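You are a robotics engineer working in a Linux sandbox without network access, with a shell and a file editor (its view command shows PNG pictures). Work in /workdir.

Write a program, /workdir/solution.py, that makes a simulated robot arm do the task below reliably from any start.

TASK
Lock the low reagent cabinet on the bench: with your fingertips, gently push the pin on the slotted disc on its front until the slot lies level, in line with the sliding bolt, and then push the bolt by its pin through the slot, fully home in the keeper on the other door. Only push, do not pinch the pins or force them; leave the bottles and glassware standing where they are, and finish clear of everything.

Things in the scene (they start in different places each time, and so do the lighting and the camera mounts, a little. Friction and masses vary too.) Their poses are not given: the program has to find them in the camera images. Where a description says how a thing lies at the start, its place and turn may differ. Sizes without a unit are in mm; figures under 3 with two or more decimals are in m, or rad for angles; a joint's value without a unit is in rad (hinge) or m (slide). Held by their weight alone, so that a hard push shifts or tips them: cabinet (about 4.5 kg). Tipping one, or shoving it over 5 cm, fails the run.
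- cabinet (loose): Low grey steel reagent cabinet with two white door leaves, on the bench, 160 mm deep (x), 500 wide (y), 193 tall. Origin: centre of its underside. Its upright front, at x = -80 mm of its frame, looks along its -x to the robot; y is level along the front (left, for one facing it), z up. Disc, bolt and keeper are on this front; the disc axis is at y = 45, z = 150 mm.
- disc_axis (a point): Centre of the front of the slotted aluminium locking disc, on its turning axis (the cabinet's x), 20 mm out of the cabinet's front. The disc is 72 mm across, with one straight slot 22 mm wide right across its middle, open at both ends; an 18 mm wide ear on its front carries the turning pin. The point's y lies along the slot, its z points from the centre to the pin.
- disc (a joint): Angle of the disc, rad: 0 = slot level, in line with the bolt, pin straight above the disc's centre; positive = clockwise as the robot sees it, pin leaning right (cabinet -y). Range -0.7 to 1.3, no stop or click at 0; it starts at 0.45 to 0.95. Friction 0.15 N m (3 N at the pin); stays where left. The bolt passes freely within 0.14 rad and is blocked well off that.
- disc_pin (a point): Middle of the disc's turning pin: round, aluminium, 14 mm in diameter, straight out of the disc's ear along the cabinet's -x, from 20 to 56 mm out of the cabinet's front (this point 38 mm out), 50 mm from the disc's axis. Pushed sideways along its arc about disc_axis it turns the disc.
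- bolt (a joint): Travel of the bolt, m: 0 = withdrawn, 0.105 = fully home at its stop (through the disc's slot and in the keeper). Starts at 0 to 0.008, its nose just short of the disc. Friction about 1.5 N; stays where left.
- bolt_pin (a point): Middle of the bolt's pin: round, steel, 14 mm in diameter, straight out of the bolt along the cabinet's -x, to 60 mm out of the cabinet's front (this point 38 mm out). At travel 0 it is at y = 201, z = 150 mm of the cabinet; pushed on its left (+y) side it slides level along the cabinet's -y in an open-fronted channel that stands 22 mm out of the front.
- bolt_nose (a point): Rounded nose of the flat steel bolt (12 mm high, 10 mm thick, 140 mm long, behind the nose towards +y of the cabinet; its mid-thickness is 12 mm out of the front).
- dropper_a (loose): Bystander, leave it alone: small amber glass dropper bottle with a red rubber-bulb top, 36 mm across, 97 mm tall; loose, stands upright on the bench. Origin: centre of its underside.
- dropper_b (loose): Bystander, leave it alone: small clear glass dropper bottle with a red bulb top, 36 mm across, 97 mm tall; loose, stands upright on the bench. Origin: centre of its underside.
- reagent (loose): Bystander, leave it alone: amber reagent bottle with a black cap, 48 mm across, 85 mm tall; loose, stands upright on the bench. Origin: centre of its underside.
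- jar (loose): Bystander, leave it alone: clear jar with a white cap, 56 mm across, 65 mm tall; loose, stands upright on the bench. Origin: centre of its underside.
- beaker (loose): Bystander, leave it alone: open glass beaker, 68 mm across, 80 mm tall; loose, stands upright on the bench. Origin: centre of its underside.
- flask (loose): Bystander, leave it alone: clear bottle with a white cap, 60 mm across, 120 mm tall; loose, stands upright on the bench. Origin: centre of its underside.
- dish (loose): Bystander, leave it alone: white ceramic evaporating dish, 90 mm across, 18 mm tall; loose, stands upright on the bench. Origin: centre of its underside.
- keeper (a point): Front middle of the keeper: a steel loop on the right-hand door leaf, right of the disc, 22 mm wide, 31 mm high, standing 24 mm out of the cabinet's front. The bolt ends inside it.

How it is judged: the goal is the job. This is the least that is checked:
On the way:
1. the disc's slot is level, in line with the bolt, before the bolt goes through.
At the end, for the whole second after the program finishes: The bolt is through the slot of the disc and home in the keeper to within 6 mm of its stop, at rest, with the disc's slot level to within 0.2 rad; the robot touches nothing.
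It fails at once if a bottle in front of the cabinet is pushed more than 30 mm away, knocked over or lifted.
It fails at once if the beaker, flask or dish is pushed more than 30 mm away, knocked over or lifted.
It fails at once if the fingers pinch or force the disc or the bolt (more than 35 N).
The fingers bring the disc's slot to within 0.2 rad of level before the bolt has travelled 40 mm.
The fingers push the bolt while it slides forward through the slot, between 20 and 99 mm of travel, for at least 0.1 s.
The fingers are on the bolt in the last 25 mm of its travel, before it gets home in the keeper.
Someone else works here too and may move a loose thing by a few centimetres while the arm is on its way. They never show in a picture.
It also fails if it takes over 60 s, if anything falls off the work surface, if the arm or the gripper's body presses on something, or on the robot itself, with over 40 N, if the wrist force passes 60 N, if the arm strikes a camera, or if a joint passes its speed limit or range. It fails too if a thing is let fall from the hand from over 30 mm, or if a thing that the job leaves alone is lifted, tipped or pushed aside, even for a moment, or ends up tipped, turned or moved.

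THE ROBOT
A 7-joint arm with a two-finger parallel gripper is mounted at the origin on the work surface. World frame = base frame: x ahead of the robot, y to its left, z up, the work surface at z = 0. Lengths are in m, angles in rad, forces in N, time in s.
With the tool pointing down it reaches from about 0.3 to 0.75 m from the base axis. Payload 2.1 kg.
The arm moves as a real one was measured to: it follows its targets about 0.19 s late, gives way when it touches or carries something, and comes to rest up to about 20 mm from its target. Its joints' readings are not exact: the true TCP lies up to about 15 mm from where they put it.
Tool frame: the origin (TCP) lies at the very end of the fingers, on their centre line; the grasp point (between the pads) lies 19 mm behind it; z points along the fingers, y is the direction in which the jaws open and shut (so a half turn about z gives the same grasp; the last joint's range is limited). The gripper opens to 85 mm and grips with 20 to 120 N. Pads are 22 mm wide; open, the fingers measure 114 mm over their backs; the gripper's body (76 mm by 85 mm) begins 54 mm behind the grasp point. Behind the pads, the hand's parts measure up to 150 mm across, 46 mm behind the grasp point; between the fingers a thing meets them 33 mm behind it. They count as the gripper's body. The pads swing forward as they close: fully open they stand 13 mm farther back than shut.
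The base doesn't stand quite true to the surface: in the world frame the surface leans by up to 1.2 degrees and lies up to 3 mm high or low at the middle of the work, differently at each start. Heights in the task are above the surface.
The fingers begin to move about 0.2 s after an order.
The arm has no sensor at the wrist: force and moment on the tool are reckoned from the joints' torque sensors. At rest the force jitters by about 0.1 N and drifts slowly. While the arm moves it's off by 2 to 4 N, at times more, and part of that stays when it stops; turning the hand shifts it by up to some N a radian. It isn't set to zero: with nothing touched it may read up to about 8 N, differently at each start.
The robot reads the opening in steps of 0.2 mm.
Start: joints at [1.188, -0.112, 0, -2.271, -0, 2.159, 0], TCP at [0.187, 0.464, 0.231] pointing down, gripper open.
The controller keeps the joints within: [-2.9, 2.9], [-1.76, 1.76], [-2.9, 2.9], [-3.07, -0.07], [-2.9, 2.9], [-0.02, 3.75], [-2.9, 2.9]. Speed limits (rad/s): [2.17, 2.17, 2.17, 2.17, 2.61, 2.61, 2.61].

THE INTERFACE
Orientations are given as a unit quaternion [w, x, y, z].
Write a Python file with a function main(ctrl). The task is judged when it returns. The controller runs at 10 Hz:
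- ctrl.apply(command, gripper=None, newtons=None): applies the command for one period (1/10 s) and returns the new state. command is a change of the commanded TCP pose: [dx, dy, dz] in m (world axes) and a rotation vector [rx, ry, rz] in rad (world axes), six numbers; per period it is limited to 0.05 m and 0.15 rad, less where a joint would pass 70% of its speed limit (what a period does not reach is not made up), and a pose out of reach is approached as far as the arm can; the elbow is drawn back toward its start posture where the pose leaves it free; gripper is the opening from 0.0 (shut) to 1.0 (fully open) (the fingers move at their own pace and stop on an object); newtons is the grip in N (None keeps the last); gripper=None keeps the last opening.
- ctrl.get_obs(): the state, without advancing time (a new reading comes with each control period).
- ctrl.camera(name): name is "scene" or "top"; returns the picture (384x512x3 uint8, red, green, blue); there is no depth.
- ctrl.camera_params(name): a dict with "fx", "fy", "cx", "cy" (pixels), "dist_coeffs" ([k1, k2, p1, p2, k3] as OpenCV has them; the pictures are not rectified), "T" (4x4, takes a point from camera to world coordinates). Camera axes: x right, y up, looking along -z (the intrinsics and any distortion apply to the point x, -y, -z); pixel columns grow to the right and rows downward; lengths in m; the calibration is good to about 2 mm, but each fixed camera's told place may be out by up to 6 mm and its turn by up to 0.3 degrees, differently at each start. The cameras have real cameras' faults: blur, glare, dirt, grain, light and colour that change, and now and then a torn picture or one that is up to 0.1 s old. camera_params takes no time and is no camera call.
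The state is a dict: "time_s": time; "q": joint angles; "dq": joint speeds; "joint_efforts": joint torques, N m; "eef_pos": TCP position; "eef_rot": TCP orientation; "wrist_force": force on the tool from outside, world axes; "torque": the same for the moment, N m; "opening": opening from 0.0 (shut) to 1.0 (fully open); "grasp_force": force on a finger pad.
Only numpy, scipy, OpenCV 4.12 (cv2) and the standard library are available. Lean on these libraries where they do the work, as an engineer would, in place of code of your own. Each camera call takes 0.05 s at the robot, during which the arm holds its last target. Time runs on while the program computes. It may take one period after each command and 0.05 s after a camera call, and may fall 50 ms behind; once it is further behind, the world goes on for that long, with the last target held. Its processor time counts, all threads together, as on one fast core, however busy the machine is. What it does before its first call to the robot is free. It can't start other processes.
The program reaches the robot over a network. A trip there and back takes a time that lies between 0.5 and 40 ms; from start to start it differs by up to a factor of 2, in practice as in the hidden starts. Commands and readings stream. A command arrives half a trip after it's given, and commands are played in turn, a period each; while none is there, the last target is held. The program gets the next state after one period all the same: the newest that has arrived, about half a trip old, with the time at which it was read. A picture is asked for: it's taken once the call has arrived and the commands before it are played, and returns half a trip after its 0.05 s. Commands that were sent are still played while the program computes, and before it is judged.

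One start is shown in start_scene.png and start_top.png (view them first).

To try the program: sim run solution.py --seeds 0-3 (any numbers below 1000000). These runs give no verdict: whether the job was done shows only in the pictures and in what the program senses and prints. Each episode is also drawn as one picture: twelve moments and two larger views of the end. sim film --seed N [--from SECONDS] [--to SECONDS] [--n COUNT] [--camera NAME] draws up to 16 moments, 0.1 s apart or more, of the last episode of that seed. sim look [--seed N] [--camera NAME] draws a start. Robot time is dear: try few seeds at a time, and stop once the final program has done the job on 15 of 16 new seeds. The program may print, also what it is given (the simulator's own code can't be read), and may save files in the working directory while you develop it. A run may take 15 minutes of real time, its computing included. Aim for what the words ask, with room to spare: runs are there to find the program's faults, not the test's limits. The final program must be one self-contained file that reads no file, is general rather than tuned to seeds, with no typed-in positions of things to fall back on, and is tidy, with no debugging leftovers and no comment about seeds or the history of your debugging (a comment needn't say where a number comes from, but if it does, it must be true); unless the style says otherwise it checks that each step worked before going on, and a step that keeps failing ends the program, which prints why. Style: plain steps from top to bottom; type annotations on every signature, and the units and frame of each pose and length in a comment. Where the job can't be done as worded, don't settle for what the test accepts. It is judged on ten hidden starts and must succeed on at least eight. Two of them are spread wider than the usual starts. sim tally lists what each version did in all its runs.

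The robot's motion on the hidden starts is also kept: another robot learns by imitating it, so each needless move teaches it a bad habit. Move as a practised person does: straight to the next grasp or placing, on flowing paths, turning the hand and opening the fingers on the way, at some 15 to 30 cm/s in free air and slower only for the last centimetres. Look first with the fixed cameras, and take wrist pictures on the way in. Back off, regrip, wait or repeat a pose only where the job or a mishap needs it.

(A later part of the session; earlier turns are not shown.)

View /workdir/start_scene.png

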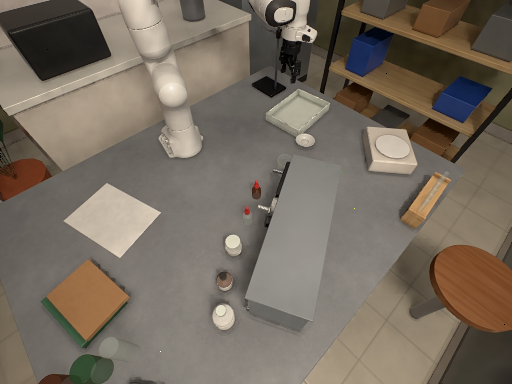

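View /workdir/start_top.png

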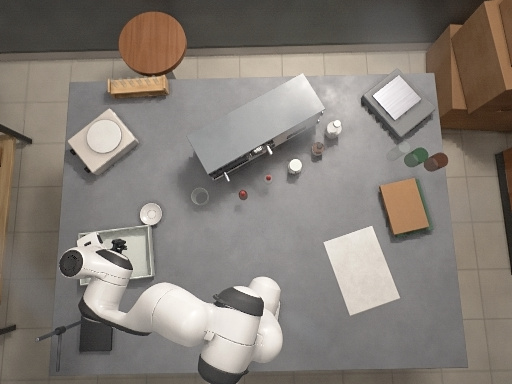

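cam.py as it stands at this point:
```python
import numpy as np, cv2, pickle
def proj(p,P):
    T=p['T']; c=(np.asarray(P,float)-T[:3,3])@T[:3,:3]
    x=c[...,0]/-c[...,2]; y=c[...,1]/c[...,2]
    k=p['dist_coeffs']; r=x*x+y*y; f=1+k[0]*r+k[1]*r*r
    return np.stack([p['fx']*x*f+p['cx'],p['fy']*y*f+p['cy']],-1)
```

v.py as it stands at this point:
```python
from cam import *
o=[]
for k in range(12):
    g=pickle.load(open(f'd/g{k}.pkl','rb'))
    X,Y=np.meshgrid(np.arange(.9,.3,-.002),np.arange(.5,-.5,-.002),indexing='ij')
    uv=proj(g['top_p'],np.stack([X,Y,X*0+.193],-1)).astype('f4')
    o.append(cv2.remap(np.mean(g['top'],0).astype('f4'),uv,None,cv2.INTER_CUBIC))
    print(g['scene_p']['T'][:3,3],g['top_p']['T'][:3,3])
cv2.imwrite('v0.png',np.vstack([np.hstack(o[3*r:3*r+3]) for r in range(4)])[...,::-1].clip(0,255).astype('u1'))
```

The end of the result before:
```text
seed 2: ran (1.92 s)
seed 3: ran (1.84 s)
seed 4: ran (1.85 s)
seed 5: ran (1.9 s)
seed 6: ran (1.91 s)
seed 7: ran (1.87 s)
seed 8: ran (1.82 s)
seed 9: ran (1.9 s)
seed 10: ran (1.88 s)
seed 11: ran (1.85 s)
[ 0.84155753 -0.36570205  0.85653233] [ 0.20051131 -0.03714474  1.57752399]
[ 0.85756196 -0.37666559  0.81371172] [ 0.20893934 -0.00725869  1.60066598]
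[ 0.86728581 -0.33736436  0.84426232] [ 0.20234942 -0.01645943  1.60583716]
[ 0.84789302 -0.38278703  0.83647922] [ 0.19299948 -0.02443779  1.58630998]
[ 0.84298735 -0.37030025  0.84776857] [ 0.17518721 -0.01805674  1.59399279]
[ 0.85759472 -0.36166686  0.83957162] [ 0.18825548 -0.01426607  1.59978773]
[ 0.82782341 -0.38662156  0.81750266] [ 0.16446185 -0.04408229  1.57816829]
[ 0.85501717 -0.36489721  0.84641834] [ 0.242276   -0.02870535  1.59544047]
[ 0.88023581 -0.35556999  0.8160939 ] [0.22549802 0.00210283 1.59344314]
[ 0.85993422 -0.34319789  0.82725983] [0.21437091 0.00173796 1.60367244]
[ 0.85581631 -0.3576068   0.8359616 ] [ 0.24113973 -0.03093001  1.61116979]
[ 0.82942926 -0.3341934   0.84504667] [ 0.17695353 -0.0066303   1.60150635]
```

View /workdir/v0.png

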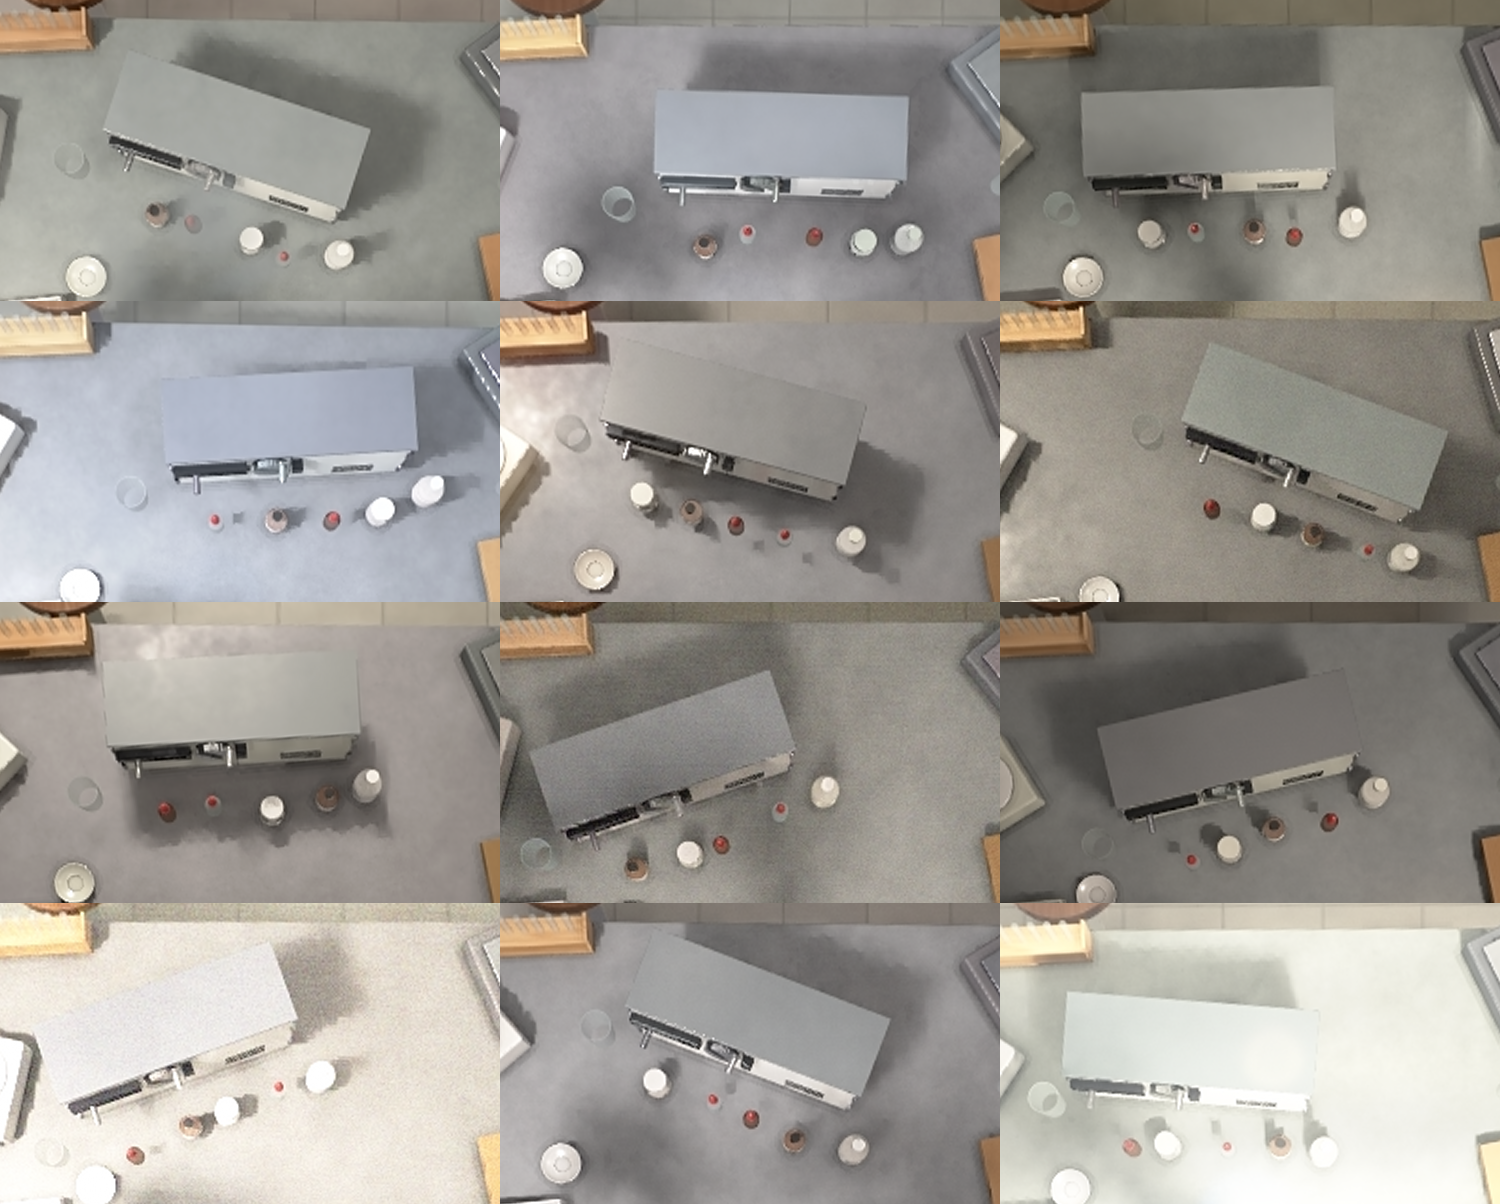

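```bash
cd /workdir; cat > fit0.py <<'E'
from cam import *
from scipy.spatial.transform import Rotation as Rot
from scipy.optimize import least_squares
from scipy.ndimage import map_coordinates
def place(s,P): return Rot.from_euler('ZYX',s[3:6]).apply(P.reshape(-1,3)).reshape(P.shape)+s[:3]
def coarse(img,p):
    st=.004
    X,Y=np.meshgrid(np.arange(.9,.25,-st),np.arange(.55,-.55,-st),indexing='ij')
    g=cv2.remap(img.mean(2).astype('f4'),proj(p,np.stack([X,Y,X*0+.165],-1)).astype('f4'),None,cv2.INTER_LINEAR)
    g=np.log(g+10); g=cv2.GaussianBlur(g,(0,0),.8)-cv2.GaussianBlur(g,(0,0),5)
    best=[]
    for yaw in np.radians(np.arange(-54,55,2)):
        u,v=np.meshgrid(np.arange(60,-61,-1)*st,np.arange(70,-71,-1)*st,indexing='ij')
        x=np.cos(yaw)*u+np.sin(yaw)*v; y=-np.sin(yaw)*u+np.cos(yaw)*v
        t=np.zeros(x.shape,'f4')
        t[(x<0)&(x>-.035)&(abs(y)<.23)]=.3
        t[(x<0)&(x>-.022)&(y>.088)&(y<.235)]=-1
        t[(x<0)&(x>-.022)&(y>-.018)&(y<.08)]=-.3
        t[(x<-.015)&(x>-.026)&(y>-.17)&(y<-.085)]=-.6
        t=cv2.GaussianBlur(t,(0,0),.8)-cv2.GaussianBlur(t,(0,0),5)
        r=cv2.matchTemplate(cv2.copyMakeBorder(g,60,60,70,70,0),t,cv2.TM_CCORR)
        i,j=np.unravel_index(r.argmax(),r.shape)
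        best.append((r.max(),X[i,j]+.08*np.cos(yaw),Y[i,j]+.08*np.sin(yaw),yaw))
    return max(best)
C=np.array([[-.08,.25,.193],[-.08,-.25,.193],[.08,-.25,.193],[.08,.25,.193]])
def segs(a,b,n):
    t=(np.arange(n*8)+.5)/(n*8); return (a+(b-a)*t[:,None]).reshape(n,8,3)
S=np.concatenate([segs(C[i],C[(i+1)%4],n) for i,n in enumerate((8,3,8,3))])
def pr(s,p,k,P): return proj(p,place(s,P))+s[6+2*k:8+2*k]
def refine(s,imgs,ps):
    s0=s.copy()
    for R in (6,4,2,1.5):
        M=[]
        for k in range(2):
            uv=pr(s,ps[k],k,S); d=uv[:,-1]-uv[:,0]; n=np.stack([d[:,1],-d[:,0]],-1); n/=np.linalg.norm(n,axis=1)[:,None]
            o=np.arange(-R-.75,R+.76,.25)
            q=uv[:,:,None]+n[:,None,None]*o[:,None]
            v=cv2.remap(imgs[k],q.reshape(-1,len(o),2).astype('f4'),None,cv2.INTER_LINEAR).reshape(len(S),8,-1,3).mean(1)
            g=np.linalg.norm(v[:,6:]-v[:,:-6],axis=-1); j=g.argmax(1)
            M.append((n,uv.mean(1)+n*o[3:-3][j][:,None],np.minimum(g.max(1)/15,1)))
        def f(s):
            r=[((pr(s,ps[k],k,S).mean(1)-M[k][1])*M[k][0]).sum(1)*M[k][2]/.3 for k in range(2)]
            return np.concatenate(r+[[s[2]/.004],s[4:6]/.012,s[6:]/1.5])
        res=least_squares(f,s,loss='soft_l1',x_scale=[.001]*3+[.003]*3+[.3]*4); s=res.x
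    return s,res
if __name__=='__main__':
  o=[];o2=[];SS=[]
  for k in range(12):
    g=pickle.load(open(f'd/g{k}.pkl','rb'))
    imgs=[np.mean(g[n],0).astype('f4') for n in ('top','scene')]; ps=[g['top_p'],g['scene_p']]
    c=coarse(imgs[0],ps[0]); s=np.zeros(10); s[[0,1,3]]=c[1:]
    s,res=refine(s,imgs,ps); print(np.round(c,3),s.round(3),res.cost.round(1)); SS.append(s)
    Y,Z=np.meshgrid(np.arange(.27,-.27,-.0006),np.arange(.23,-.25,-.003))
    o.append(cv2.remap(imgs[0],pr(s,ps[0],0,np.stack([Y*0-.08,Y,Z],-1)).astype('f4'),None,cv2.INTER_CUBIC))
    Y,X=np.meshgrid(np.arange(.27,-.27,-.0006),np.arange(-.06,-.156,-.0006))
    o2.append(cv2.remap(imgs[1],pr(s,ps[1],1,np.stack([X,Y,X*0+.193],-1)).astype('f4'),None,cv2.INTER_CUBIC)[:160])
  np.save('d/S.npy',SS)
  cv2.imwrite('v0.png',np.hstack([np.vstack(o),np.vstack(o2)])[...,::-1].clip(0,255).astype('u1'))
E
python3 fit0.py
```

View /workdir/v0.png

```text
[ 7.0528e+01  6.4000e-01  2.5000e-02 -3.1400e-01] [ 6.530e-01  1.800e-02  3.600e-02 -3.050e-01 -5.000e-03 -1.000e-02
 -1.699e+00  6.463e+00 -3.782e+00 -1.950e-01] 63.9
[ 6.3667e+01  6.2800e-01 -6.5000e-02 -3.5000e-02] [ 0.667 -0.067  0.024 -0.029 -0.011 -0.023 -0.294 10.748 -9.59   1.227] 66.5
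[8.9111e+01 6.3600e-01 8.5000e-02 3.5000e-02] [ 0.67   0.077  0.027  0.029 -0.015 -0.032 -1.045  9.974 -7.186 -2.166] 70.1
[ 8.1104e+01  6.6800e-01 -7.9000e-02  3.5000e-02] [ 0.701 -0.077  0.026  0.065 -0.028 -0.017  0.488  8.714 -6.684  0.587] 65.7
[ 6.1543e+01  6.7300e-01  2.8000e-02 -2.7900e-01] [ 6.870e-01  3.200e-02  2.500e-02 -2.490e-01 -4.000e-03 -1.700e-02
  7.400e-02  4.228e+00 -2.111e+00  1.381e+00] 51.4
[98.11   0.647 -0.129 -0.349] [ 0.646 -0.123  0.024 -0.339  0.022 -0.018  1.407  2.499 -3.131  3.514] 68.6
[9.6484e+01 7.0000e-01 3.7000e-02 3.5000e-02] [ 7.400e-01  1.200e-02  2.300e-02  4.500e-02 -6.800e-02 -8.000e-03
 -6.997e+00  6.263e+00 -4.490e-01 -9.121e+00] 43.2
[96.217  0.604  0.171  0.314] [ 0.632  0.162  0.036  0.324 -0.033 -0.019 -2.539  8.114 -3.417  0.69 ] 63.5
[9.5184e+01 6.2200e-01 4.5000e-02 2.4400e-01] [ 0.655  0.033  0.038  0.239 -0.072  0.007 -2.856  6.939  0.589  0.542] 51.2
[65.411  0.656  0.167  0.314] [ 6.600e-01  1.570e-01  2.400e-02  3.490e-01 -2.000e-03 -1.900e-02
 -2.497e+00  1.576e+00 -7.700e-02  1.682e+00] 24.2
[ 6.2545e+01  6.7800e-01 -1.6000e-02 -3.8400e-01] [ 0.699 -0.016  0.023 -0.356  0.011 -0.029  0.405  7.987 -4.554 -0.176] 69.3
[45.558  0.62   0.12  -0.07 ] [ 0.637  0.107  0.033 -0.071 -0.025 -0.027 -1.733  6.33  -2.33   4.048] 62.4
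```

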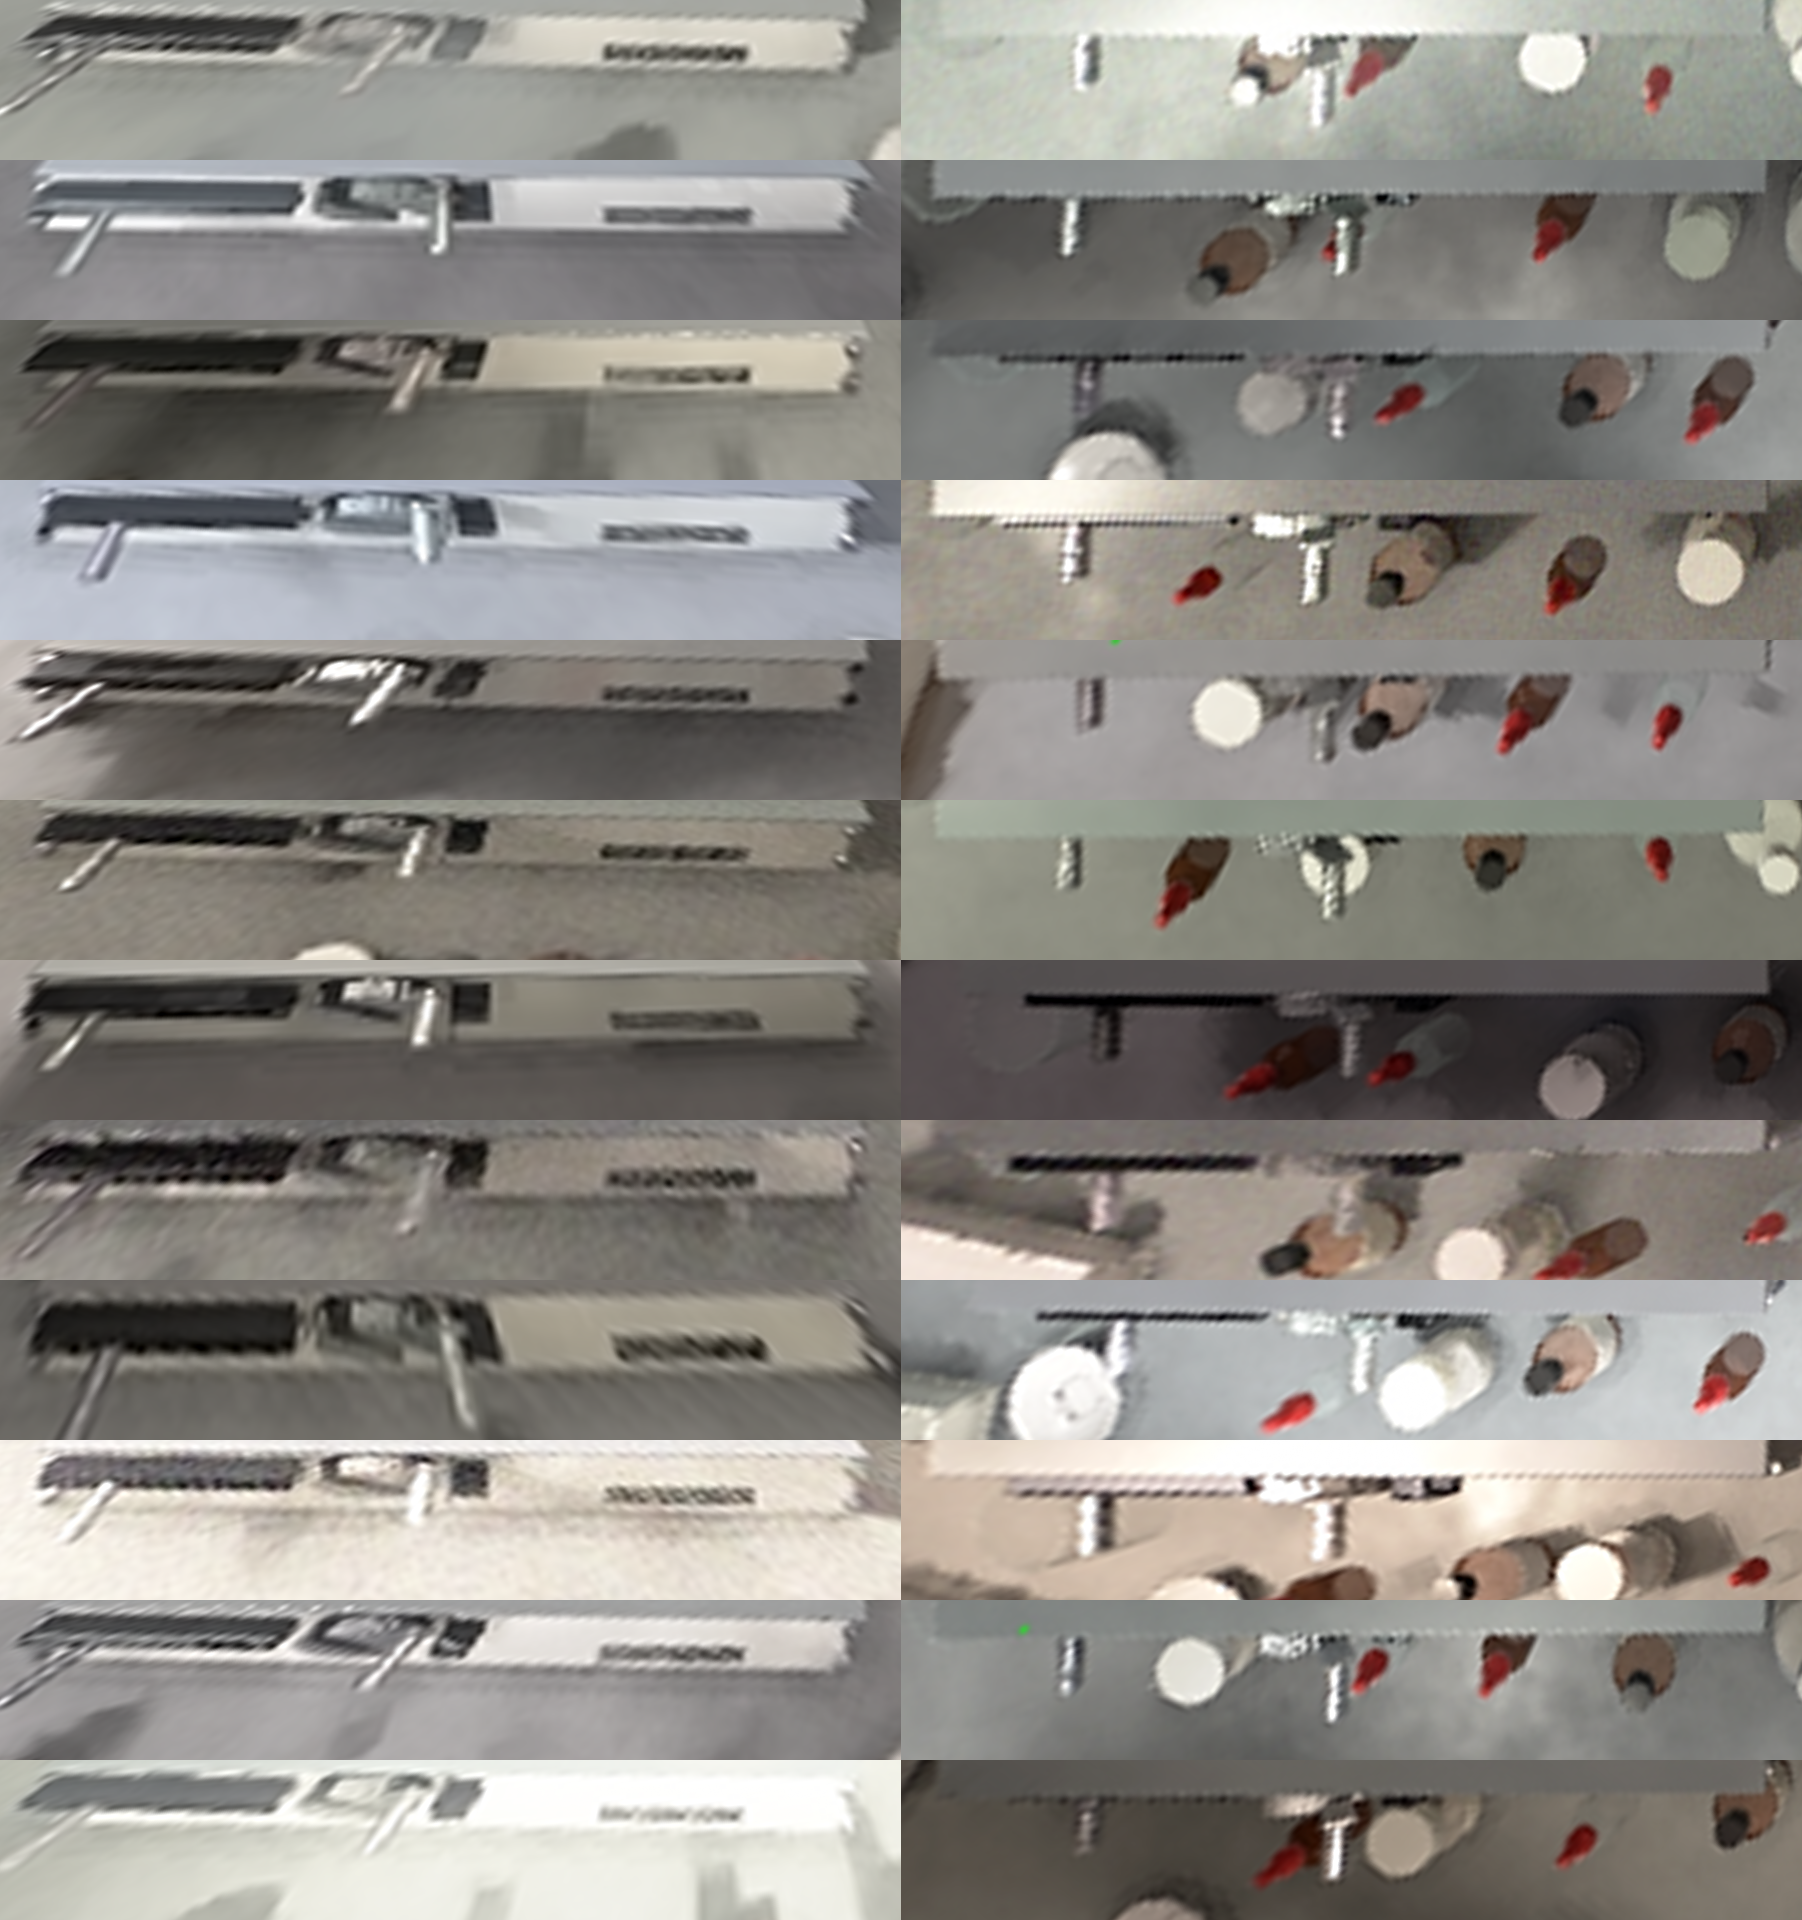

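```bash
cd /workdir; cat > t.py <<'E'
from cam import *
from scipy.optimize import least_squares
def tri(g,a,b):
    a=(np.array(a)+.5)/4-.5+[180,120]; b=(np.array(b)-[800,0]+.5)/4.6-.5+[150,40]
    r=least_squares(lambda P:np.r_[proj(g['scene_p'],P)-a,proj(g['top_p'],P)-b],[.6,0,.2]); return r.x,r.fun
for k,L in ((1,[((527,165),(1025,533)),((702,287),(1030,338)),((192,790),(1645,328)),((15,578),(1655,527)),((430,196),(1095,610)),((268,300),(1328,592))]),(0,[((690,145),(875,430)),((215,573),(1541,412)),((124,374),(1485,610)),((583,152),(928,528)),((420,190),(1132,570))])):
  g=pickle.load(open(f'd/g{k}.pkl','rb'))
  P=[]
  for a,b in L:
    x,f=tri(g,a,b); print(x.round(4),f.round(1)); P.append(x)
  print(np.linalg.norm(np.diff(P,axis=0),axis=1))
E
python3 t.py
```

```text
[0.5582 0.1935 0.1787] [ 0.2 -0.   0.2  0.2]
[0.7292 0.1902 0.1682] [-0.2  0.  -0.1 -0.2]
[ 0.7149 -0.325   0.1698] [ 0.5 -0.1  0.8  0.4]
[ 0.5435 -0.32    0.1755] [ 0.7 -0.2  1.   0.4]
[0.5007 0.142  0.1373] [ 0.2 -0.   0.2  0.2]
[ 0.5002 -0.0519  0.1723] [ 0.7 -0.1  0.7  0.5]
[0.17132766 0.51549031 0.1715218  0.46555989 0.19703589]
[0.6367 0.2891 0.2063] [ 0.2 -0.   0.2  0.2]
[ 0.6388 -0.2403  0.2034] [ 0.3 -0.1  0.3  0.2]
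[ 0.4806 -0.1897  0.1978] [ 0.4 -0.1  0.4  0.2]
[0.5646 0.2528 0.1675] [ 0.5 -0.1  0.4  0.4]
[0.5165 0.0849 0.2106] [ 0.3 -0.1  0.3  0.2]
[0.52945922 0.16613451 0.45140791 0.17989611]
```

```bash
cd /workdir; cat > fit1.py <<'E'
import fit0
from fit0 import *
np.set_printoptions(suppress=True,linewidth=200)
def setS(a,b):
    C=np.array([[-a,b,.193],[-a,-b,.193],[a,-b,.193],[a,b,.193]])
    fit0.S=np.concatenate([segs(C[i],C[(i+1)%4],n) for i,n in enumerate((8,3,8,3))])
G=[pickle.load(open(f'd/g{k}.pkl','rb')) for k in range(12)]
I=[[np.mean(g[n],0).astype('f4') for n in ('top','scene')] for g in G]; PS=[[g['top_p'],g['scene_p']] for g in G]
setS(.085,.256); SS=[]
for k in range(12):
    c=coarse(I[k][0],PS[k][0]); s=np.zeros(10); s[[0,1,3]]=c[1:]
    s,res=refine(s,I[k],PS[k]); print(np.round(c,3),s.round(3),res.cost.round(1)); SS.append(s)
np.save('d/S.npy',SS)
for a in (.083,.084,.085,.086):
  for b in (.253,.254,.255,.256,.257):
    setS(a,b); R=[refine(SS[k],I[k],PS[k]) for k in range(12)]
    print(a,b,np.mean([r[1].cost for r in R]).round(2),np.mean([r[0][2:] for r in R],0).round(4))
E
python3 fit1.py
```

```text
[70.528  0.64   0.025 -0.314] [ 0.642  0.024 -0.001 -0.312 -0.015  0.005 -1.023 -0.43  -0.374 -2.914] 12.5
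[63.667  0.628 -0.065 -0.035] [ 0.638 -0.071 -0.011 -0.026  0.002 -0.001 -2.198  1.284  0.033 -0.505] 20.8
[89.111  0.636  0.085  0.035] [ 0.648  0.085 -0.011  0.028 -0.002 -0.005  0.027  1.64  -1.064 -4.414] 28.2
[81.104  0.668 -0.079  0.035] [ 0.678 -0.072 -0.008  0.066 -0.012  0.017  0.714  0.443 -0.352  0.041] 23.5
[61.543  0.673  0.028 -0.279] [ 0.678  0.045 -0.008 -0.257 -0.012  0.008  2.579 -1.975  0.084  0.012] 17.6
[98.11   0.647 -0.129 -0.349] [ 0.64  -0.124 -0.007 -0.35   0.003  0.003  0.892 -3.317  0.316  0.08 ] 18.6
[96.484  0.7    0.037  0.035] [ 0.711  0.024 -0.014  0.05  -0.001  0.008 -4.213 -1.367  4.58  -8.904] 30.1
[96.217  0.604  0.171  0.314] [ 0.61   0.179 -0.004  0.328 -0.006  0.001  0.455  1.39   0.053 -1.741] 19.7
[95.184  0.622  0.045  0.244] [ 0.625  0.039 -0.003  0.244 -0.022  0.017 -0.948 -1.289  4.818 -0.55 ] 30.7
[65.411  0.656  0.167  0.314] [ 0.644  0.174 -0.016  0.35   0.032  0.004  0.401 -4.196  1.82  -1.415] 22.3
[62.545  0.678 -0.016 -0.384] [ 0.688 -0.012 -0.009 -0.362 -0.004 -0.002  0.624  1.114  0.476 -2.231] 23.2
[45.558  0.62   0.12  -0.07 ] [ 0.622  0.118 -0.006 -0.076 -0.013 -0.011  0.271 -0.341  0.885  1.194] 14.6
0.083 0.253 27.38 [ 0.0068 -0.0266 -0.0091 -0.0008 -0.72    1.8495 -0.4608 -0.5862]
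0.083 0.254 30.14 [ 0.004  -0.0271 -0.0108 -0.0039 -0.56    2.1943 -1.0195 -1.4775]
0.083 0.255 32.66 [ 0.0015 -0.0277 -0.0116 -0.007  -0.4275  2.4701 -1.5161 -2.233 ]
0.083 0.256 36.97 [-0.0006 -0.0281 -0.012  -0.0104 -0.1714  2.744  -2.0451 -2.7707]
0.083 0.257 41.23 [-0.0024 -0.0284 -0.0148 -0.0137  0.1129  3.087  -2.5934 -3.3292]
0.084 0.253 20.37 [ 0.0036 -0.0256 -0.0059  0.006  -0.7665  0.2694  1.0025 -0.0965]
0.084 0.254 20.88 [ 0.0009 -0.0264 -0.0068  0.003  -0.576   0.4569  0.5934 -0.7889]
0.084 0.255 23.47 [-0.002  -0.027  -0.0064  0.0006 -0.2849  0.7537 -0.0808 -1.4886]
0.084 0.256 25.73 [-0.0043 -0.0275 -0.0085 -0.0021 -0.0641  0.9169 -0.5128 -2.0299]
0.084 0.257 30.07 [-0.0065 -0.0281 -0.0088 -0.0053  0.2246  1.3092 -1.1962 -2.6656]
0.085 0.253 21.57 [ 0.0006 -0.0241  0.0002  0.0124 -0.6994 -1.131   2.1554  0.4543]
0.085 0.254 19.94 [-0.0022 -0.0249 -0.0008  0.0096 -0.5159 -1.0191  1.8191 -0.1901]
0.085 0.255 19.94 [-0.0053 -0.0259 -0.0032  0.0068 -0.3766 -0.7516  1.302  -1.0758]
0.085 0.256 21.48 [-0.0083 -0.0263 -0.004   0.0037 -0.2512 -0.5964  0.984  -1.8598]
0.085 0.257 23.79 [-0.011  -0.0271 -0.0056  0.0009 -0.1555 -0.3647  0.5728 -2.6335]
0.086 0.253 27.66 [-0.0027 -0.0231  0.0077  0.0185 -0.4887 -2.8135  3.4243  1.404 ]
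0.086 0.254 26.63 [-0.0055 -0.0236  0.0055  0.0162 -0.5652 -2.5603  3.1928  0.2712]
0.086 0.255 24.97 [-0.0088 -0.0243  0.0016  0.0138 -0.4401 -2.3073  2.7599 -0.6745]
0.086 0.256 25.02 [-0.0122 -0.0253  0.0008  0.0104 -0.3919 -2.0745  2.3341 -1.6477]
0.086 0.257 25.16 [-0.0153 -0.026   0.0003  0.0077 -0.1133 -1.8153  1.7682 -2.3886]
```

```bash
cd /workdir; cat > v.py <<'E'
from cam import *
from scipy.spatial.transform import Rotation as Rot
o=[]
for k in (1,10):
  g=pickle.load(open(f'd/g{k}.pkl','rb')); row=[]
  ob=g['obs']; R=Rot.from_quat(ob['eef_rot'],scalar_first=True)
  for n in ('scene','top'):
    c=proj(g[n+'_p'],ob['eef_pos']+[0,0,.1]).astype(int); x0,y0=max(c[0]-55,0),max(c[1]-55,0)
    a=cv2.resize(np.mean(g[n],0)[y0:y0+110,x0:x0+110].astype('u1'),None,fx=7,fy=7,interpolation=cv2.INTER_CUBIC)
    P=((proj(g[n+'_p'],ob['eef_pos']+R.apply([[0,0,0],[.05,0,0],[0,.05,0],[0,0,-.15]]))-[x0,y0]+.5)*7).astype(int)
    for i,col in zip((1,2,3),((255,0,0),(0,255,0),(0,0,255))): cv2.line(a,P[0],P[i],col,1)
    row.append(a)
  o.append(np.hstack(row))
cv2.imwrite('v0.png',np.vstack(o)[...,::-1])
E
python3 v.py; sim look --seed 1 --camera foo
```

View /workdir/v0.png

```text
refused: cameras: scene, top
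```

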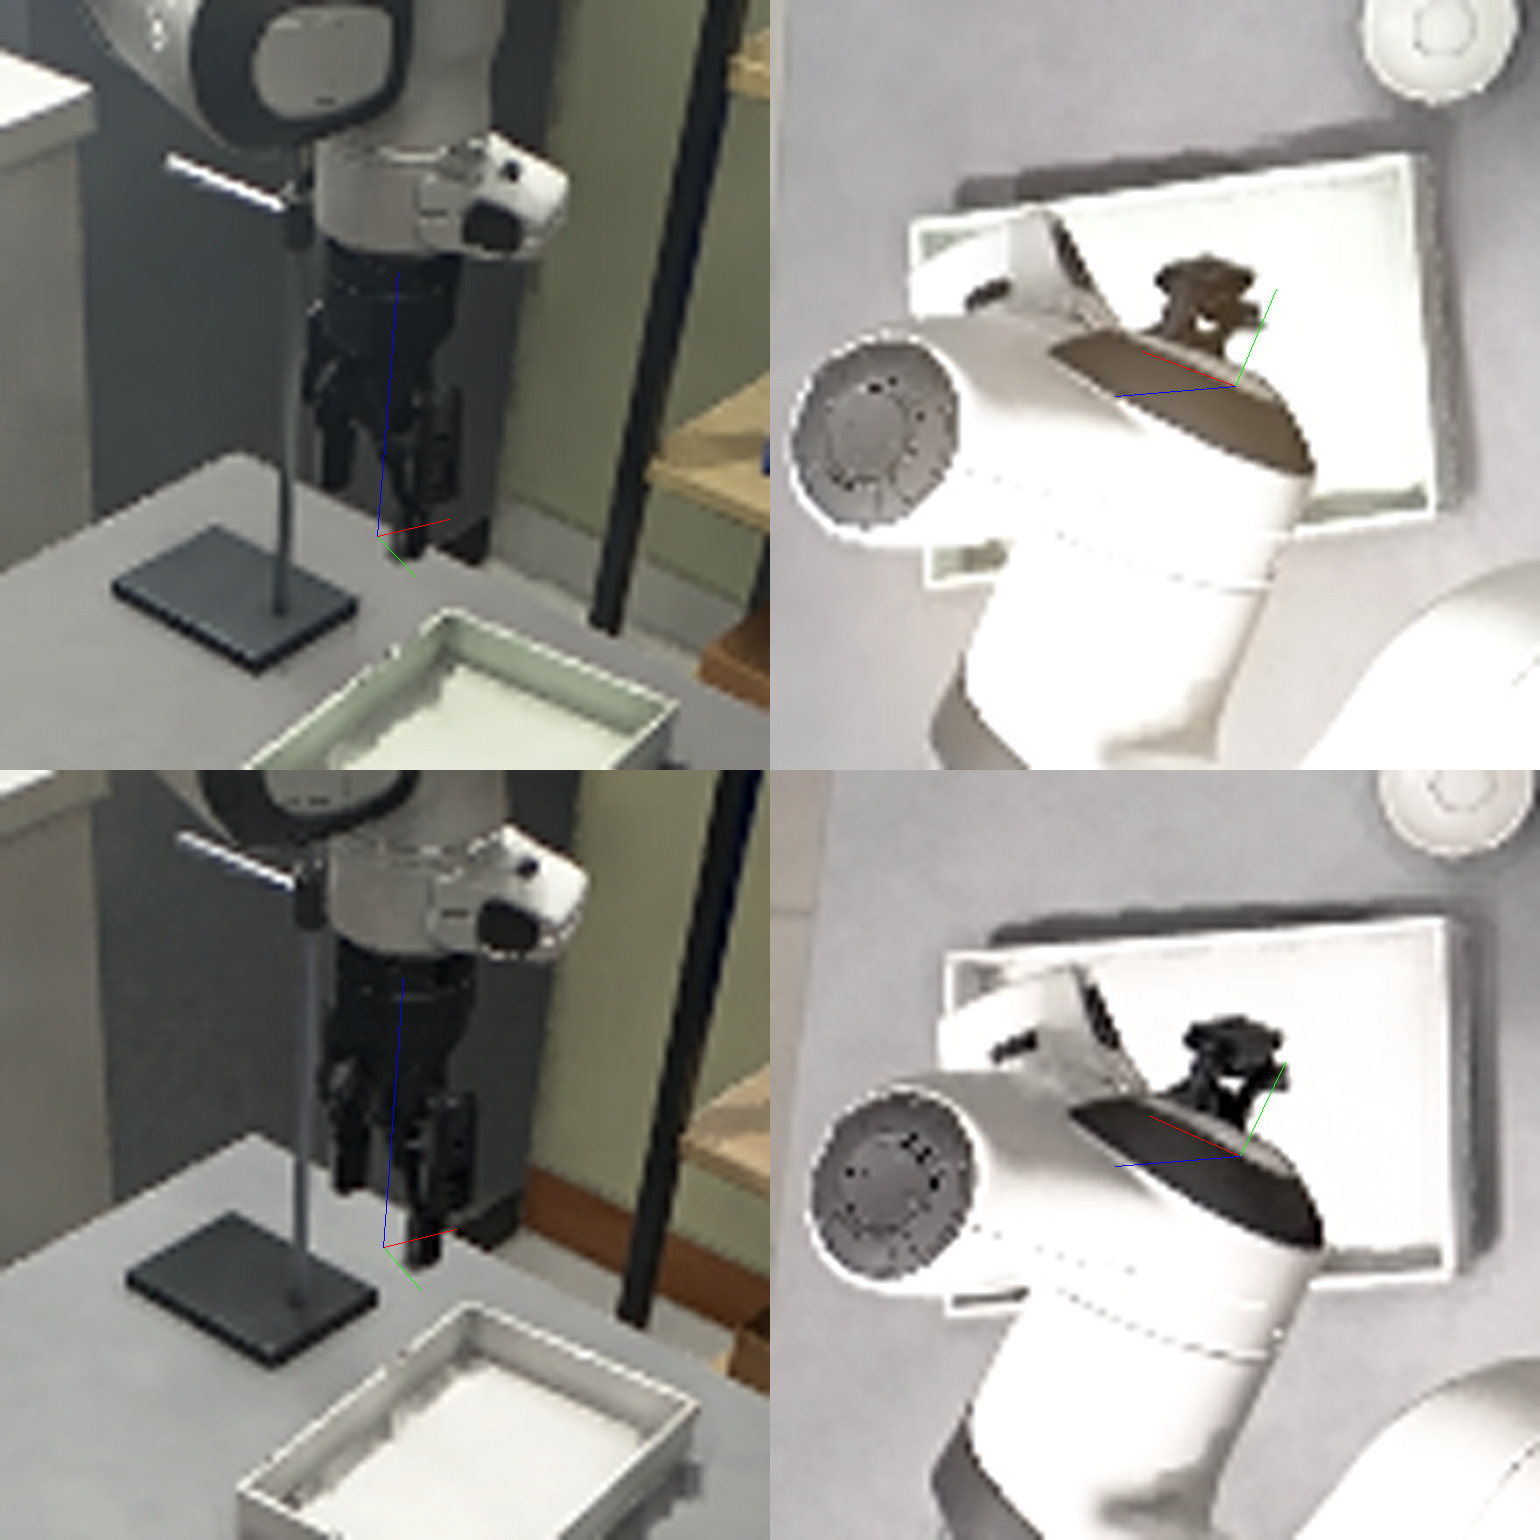

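```bash
cd /workdir; cat > kin.py <<'E'
import numpy as np
from scipy.spatial.transform import Rotation as Rot
A=[0,0,0,.0825,-.0825,0,.088];D=[.333,0,.316,0,.384,0,0];AL=np.array([0,-1,1,1,-1,1,1])*np.pi/2
L=.107+.156
def fk(q,all=False):
    T=np.eye(4);Ts=[]
    for a,d,al,t in zip(A,D,AL,q):
        ca,sa,c,s=np.cos(al),np.sin(al),np.cos(t),np.sin(t)
        T=T@np.array([[c,-s,0,a],[s*ca,c*ca,-sa,-d*sa],[s*sa,c*sa,ca,d*ca],[0,0,0,1]]);Ts.append(T)
    E=T.copy();E[:3,3]+=L*T[:3,2]
    return (E,Ts) if all else E
q0=np.array([1.188,-.112,0,-2.271,0,2.159,0])
def ik(q,p,R,n=60):
    E=fk(q);p0=E[:3,3];R0=Rot.from_matrix(E[:3,:3]);rv=(R*R0.inv()).as_rotvec()
    for i in range(n+5):
        u=min(1,(i+1)/n);E,Ts=fk(q,1)
        J=np.array([np.r_[np.cross(T[:3,2],E[:3,3]-T[:3,3]),T[:3,2]] for T in Ts]).T
        e=np.r_[p0+u*(p-p0)-E[:3,3],(Rot.from_rotvec(rv*u)*R0*Rot.from_matrix(E[:3,:3]).inv()).as_rotvec()]
        Ji=np.linalg.pinv(J);q=q+Ji@e+(np.eye(7)-Ji@J)@(q0-q)*.02
    return q
def hand(yaw,pitch,roll): return Rot.from_euler('ZXY',[yaw,roll,-pitch])*Rot.from_euler('x',np.pi)
if __name__=='__main__':
    np.set_printoptions(precision=2,suppress=True)
    print(np.round(fk(q0)*1000))
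    for pitch in (.5,.7,.8):
      for x,y,yaw in ((.58,0,0),(.58,.17,.55),(.58,-.12,-.55),(.58,.15,-.5),(.58,-.12,.5),(.74,.1,0)):
        c=lambda P:Rot.from_euler('z',yaw).apply(P)+[x,y,0]
        q=ik(q0,c([-.115,-.02,.175]),hand(yaw,pitch,.2));q2=ik(q,c([-.115,.23,.14]),hand(yaw,pitch,-.2));q3=ik(q2,c([-.115,.11,.14]),hand(yaw,pitch,-.2))
        print(pitch,x,y,yaw,q,q3)
E
python3 kin.py
```

```text
[[  374.   928.     0.   187.]
 [  928.  -374.    -0.   464.]
 [   -0.     0. -1000.   249.]
 [    0.     0.     0.  1000.]]
0.5 0.58 0 0 [ 0.71 -0.35 -0.87 -2.87  0.01  3.1  -0.16] [-0.99 -0.37  1.36 -2.79 -0.15  3.11  0.53]
0.5 0.58 0.17 0.55 [ 1.25 -0.31 -1.16 -2.66  0.43  2.88 -0.84] [-0.6  -0.21  1.11 -2.87 -0.11  3.29  0.06]
0.5 0.58 -0.12 -0.55 [-0.22 -0.2  -0.03 -2.85 -0.41  3.19  0.77] [ 0.7   0.12 -0.54 -2.41 -0.88  2.61  1.43]
0.5 0.58 0.15 -0.5 [ 0.33 -0.12  0.04 -2.63 -1.02  2.84  1.86] [ 1.19  0.42 -0.56 -2.02 -0.46  2.35  1.46]
0.5 0.58 -0.12 0.5 [ 1.1  -0.54 -1.65 -2.4  -0.01  2.53 -1.01] [ 0.6  -0.3  -1.   -2.97 -0.29  3.27 -0.69]
0.5 0.74 0.1 0 [ 0.61  0.21 -0.43 -2.29  0.88  2.94 -0.57] [ 1.2   0.49 -0.84 -2.16 -0.13  2.88  0.56]
0.7 0.58 0 0 [ 0.88 -0.31 -1.13 -2.97 -0.24  3.48  0.  ] [ 1.03  0.17 -0.35 -2.73  1.19  3.69 -0.64]
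0.7 0.58 0.17 0.55 [ 1.41 -0.56 -1.42 -2.79  0.12  3.2  -0.73] [ 1.03  0.04 -0.43 -2.95  0.32  3.71 -0.35]
0.7 0.58 -0.12 -0.55 [-1.01 -0.2   0.96 -2.95  0.12  3.54  0.49] [-1.43 -0.82  1.82 -2.55  0.54  2.97  0.53]
0.7 0.58 0.15 -0.5 [ 0.35 -0.11  0.1  -2.61 -1.45  2.7   2.33] [ 1.27  0.43 -0.59 -2.07 -0.73  2.36  1.71]
0.7 0.58 -0.12 0.5 [ 1.02 -0.75 -1.64 -2.48 -0.08  2.67 -1.06] [ 0.97 -0.42 -1.55 -3.01 -0.45  3.49 -0.8 ]
0.7 0.74 0.1 0 [ 1.11  0.34 -0.88 -2.23  1.84  2.95 -1.35] [ 1.43  0.67 -1.   -2.28  0.28  3.17  0.34]
0.8 0.58 0 0 [ 0.73 -0.04 -1.08 -2.96 -0.63  3.77  0.39] [ 1.14  0.22 -0.48 -2.82  0.89  3.81 -0.31]
0.8 0.58 0.17 0.55 [ 1.46 -0.65 -1.53 -2.84 -0.01  3.34 -0.7 ] [ 2.53 -0.42 -1.9  -2.92  0.57  4.05 -0.79]
0.8 0.58 -0.12 -0.55 [-1.43 -0.21  1.44 -2.97  0.21  3.71  0.5 ] [-1.42 -0.87  1.84 -2.59  0.46  3.09  0.65]
0.8 0.58 0.15 -0.5 [ 0.4  -0.1   0.11 -2.61 -1.57  2.59  2.49] [ 1.3   0.44 -0.58 -2.08 -0.87  2.35  1.84]
0.8 0.58 -0.12 0.5 [ 0.99 -0.86 -1.66 -2.52 -0.11  2.74 -1.09] [ 1.05 -0.56 -1.7  -3.03 -0.38  3.56 -0.99]
0.8 0.74 0.1 0 [ 0.54  0.31 -0.57 -2.46 -0.57  3.63  0.78] [ 1.45  0.72 -0.98 -2.32  0.35  3.32  0.33]
```

```bash
cd /workdir; python3 - <<'E'
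src=open('fit0.py').read().split("if __name__")[0].replace("from cam import *",open('cam.py').read()).replace(".08,.25,",".0845,.254,").replace(".08,-.25,",".0845,-.254,")
src+='''
def hand(yaw,pitch,roll): return Rot.from_euler('ZXY',[yaw,roll,-pitch])*Rot.from_euler('x',np.pi)
def main(ctrl):
    N=('top','scene'); ps=[ctrl.camera_params(n) for n in N]
    imgs=[np.mean([ctrl.camera(n) for _ in range(2)],0).astype('f4') for n in N]
    c=coarse(imgs[0],ps[0]); s=np.zeros(10); s[[0,1,3]]=c[1:]
    s,res=refine(s,imgs,ps); print(s.round(3))
    ob=ctrl.get_obs(); log=[]; shots=[]
    st=dict(p=ob['eef_pos'].copy(),R=Rot.from_quat(ob['eef_rot'],scalar_first=True))
    def go(P,R,T,wait=0):
        p=Rot.from_euler('z',s[3]).apply(P)+[s[0],s[1],0]; p0=st['p'];R0=st['R']; n=int(T*10); rv=(R*R0.inv()).as_rotvec()
        for i in range(n+wait):
            u=min(1,(i+1)/n); u=u*u*(3-2*u)
            pp=p0+(p-p0)*u; RR=Rot.from_rotvec(rv*u)*R0
            o=ctrl.apply(np.r_[pp-st['p'],(RR*st['R'].inv()).as_rotvec()],gripper=0,newtons=20); st['p']=pp;st['R']=RR
            log.append((pp,RR.as_quat(scalar_first=True),o))
    def shot(): shots.append((ctrl.get_obs(),[ctrl.camera(n) for n in N]))
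    go([-.135,-.03,.25],hand(s[3],.45,0),2.5,6); shot()
    go([-.15,-.03,.19],hand(s[3],.45,0),.8,6); shot()
    go([-.15,-.03,.19],hand(s[3],.6,0),.8,6); shot()
    go([-.15,-.03,.19],hand(s[3],.55,.3),.8,6); shot()
    go([-.165,.03,.19],hand(s[3],.55,.3),2,6); shot()
    go([-.165,.23,.17],hand(s[3],.45,-.25),1.5,6); shot()
    go([-.165,.12,.17],hand(s[3],.45,-.25),2,6); shot()
    pickle.dump(dict(s=s,ps=ps,imgs=imgs,log=log,shots=shots),open('d/e_%.3f.pkl'%s[3],'wb'))
'''
open('exp1.py','w').write(src)
E
sim run exp1.py --seeds 5-6; sim run exp1.py --seeds 0; ls d pics
```

```text
seed 5: ran (17.4 s, 0.09 s of it while the program computed)
  peaks (forces smoothed over 0.04 s; joint_speed as a share of its limit): {'wrist_N': 1.12, 'joint_speed': 0.72}
  printed:
    [ 6.770e-01 -7.300e-02 -1.000e-03  6.800e-02 -1.400e-02  2.100e-02
      3.380e-01  8.350e-01 -1.960e-01  1.094e+00]
seed 6: ran (17.37 s, 0.07 s of it while the program computed)
  peaks (forces smoothed over 0.04 s; joint_speed as a share of its limit): {'wrist_N': 1.05, 'joint_speed': 0.73}
  printed:
    [ 0.608  0.177  0.005  0.33  -0.005  0.005  0.222  1.35   0.459 -0.082]
seed 5 drawn, picture: /workdir/pics/film_14_5.png
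seed 6 drawn, picture: /workdir/pics/film_14_6.png
2 run
seed 0: ran (17.37 s, 0.07 s of it while the program computed)
  peaks (forces smoothed over 0.04 s; joint_speed as a share of its limit): {'wrist_N': 1.0, 'joint_speed': 0.62}
  printed:
    [ 0.64   0.023  0.006 -0.312 -0.015  0.007 -1.325 -0.289  0.054 -1.469]
seed 0 drawn, picture: /workdir/pics/film_15_0.png
1 run
d:
S.npy
e_-0.312.pkl
e_0.068.pkl
e_0.330.pkl
g0.pkl
g1.pkl
g10.pkl
g11.pkl
g2.pkl
g3.pkl
g4.pkl
g5.pkl
g6.pkl
g7.pkl
g8.pkl
g9.pkl

pics:
film_14_5.png
film_14_6.png
film_15_0.png
look_1.png
look_10.png
look_11.png
look_12.png
look_2.png
look_3.png
look_4.png
look_5.png
look_6.png
look_7.png
look_8.png
look_9.png
```

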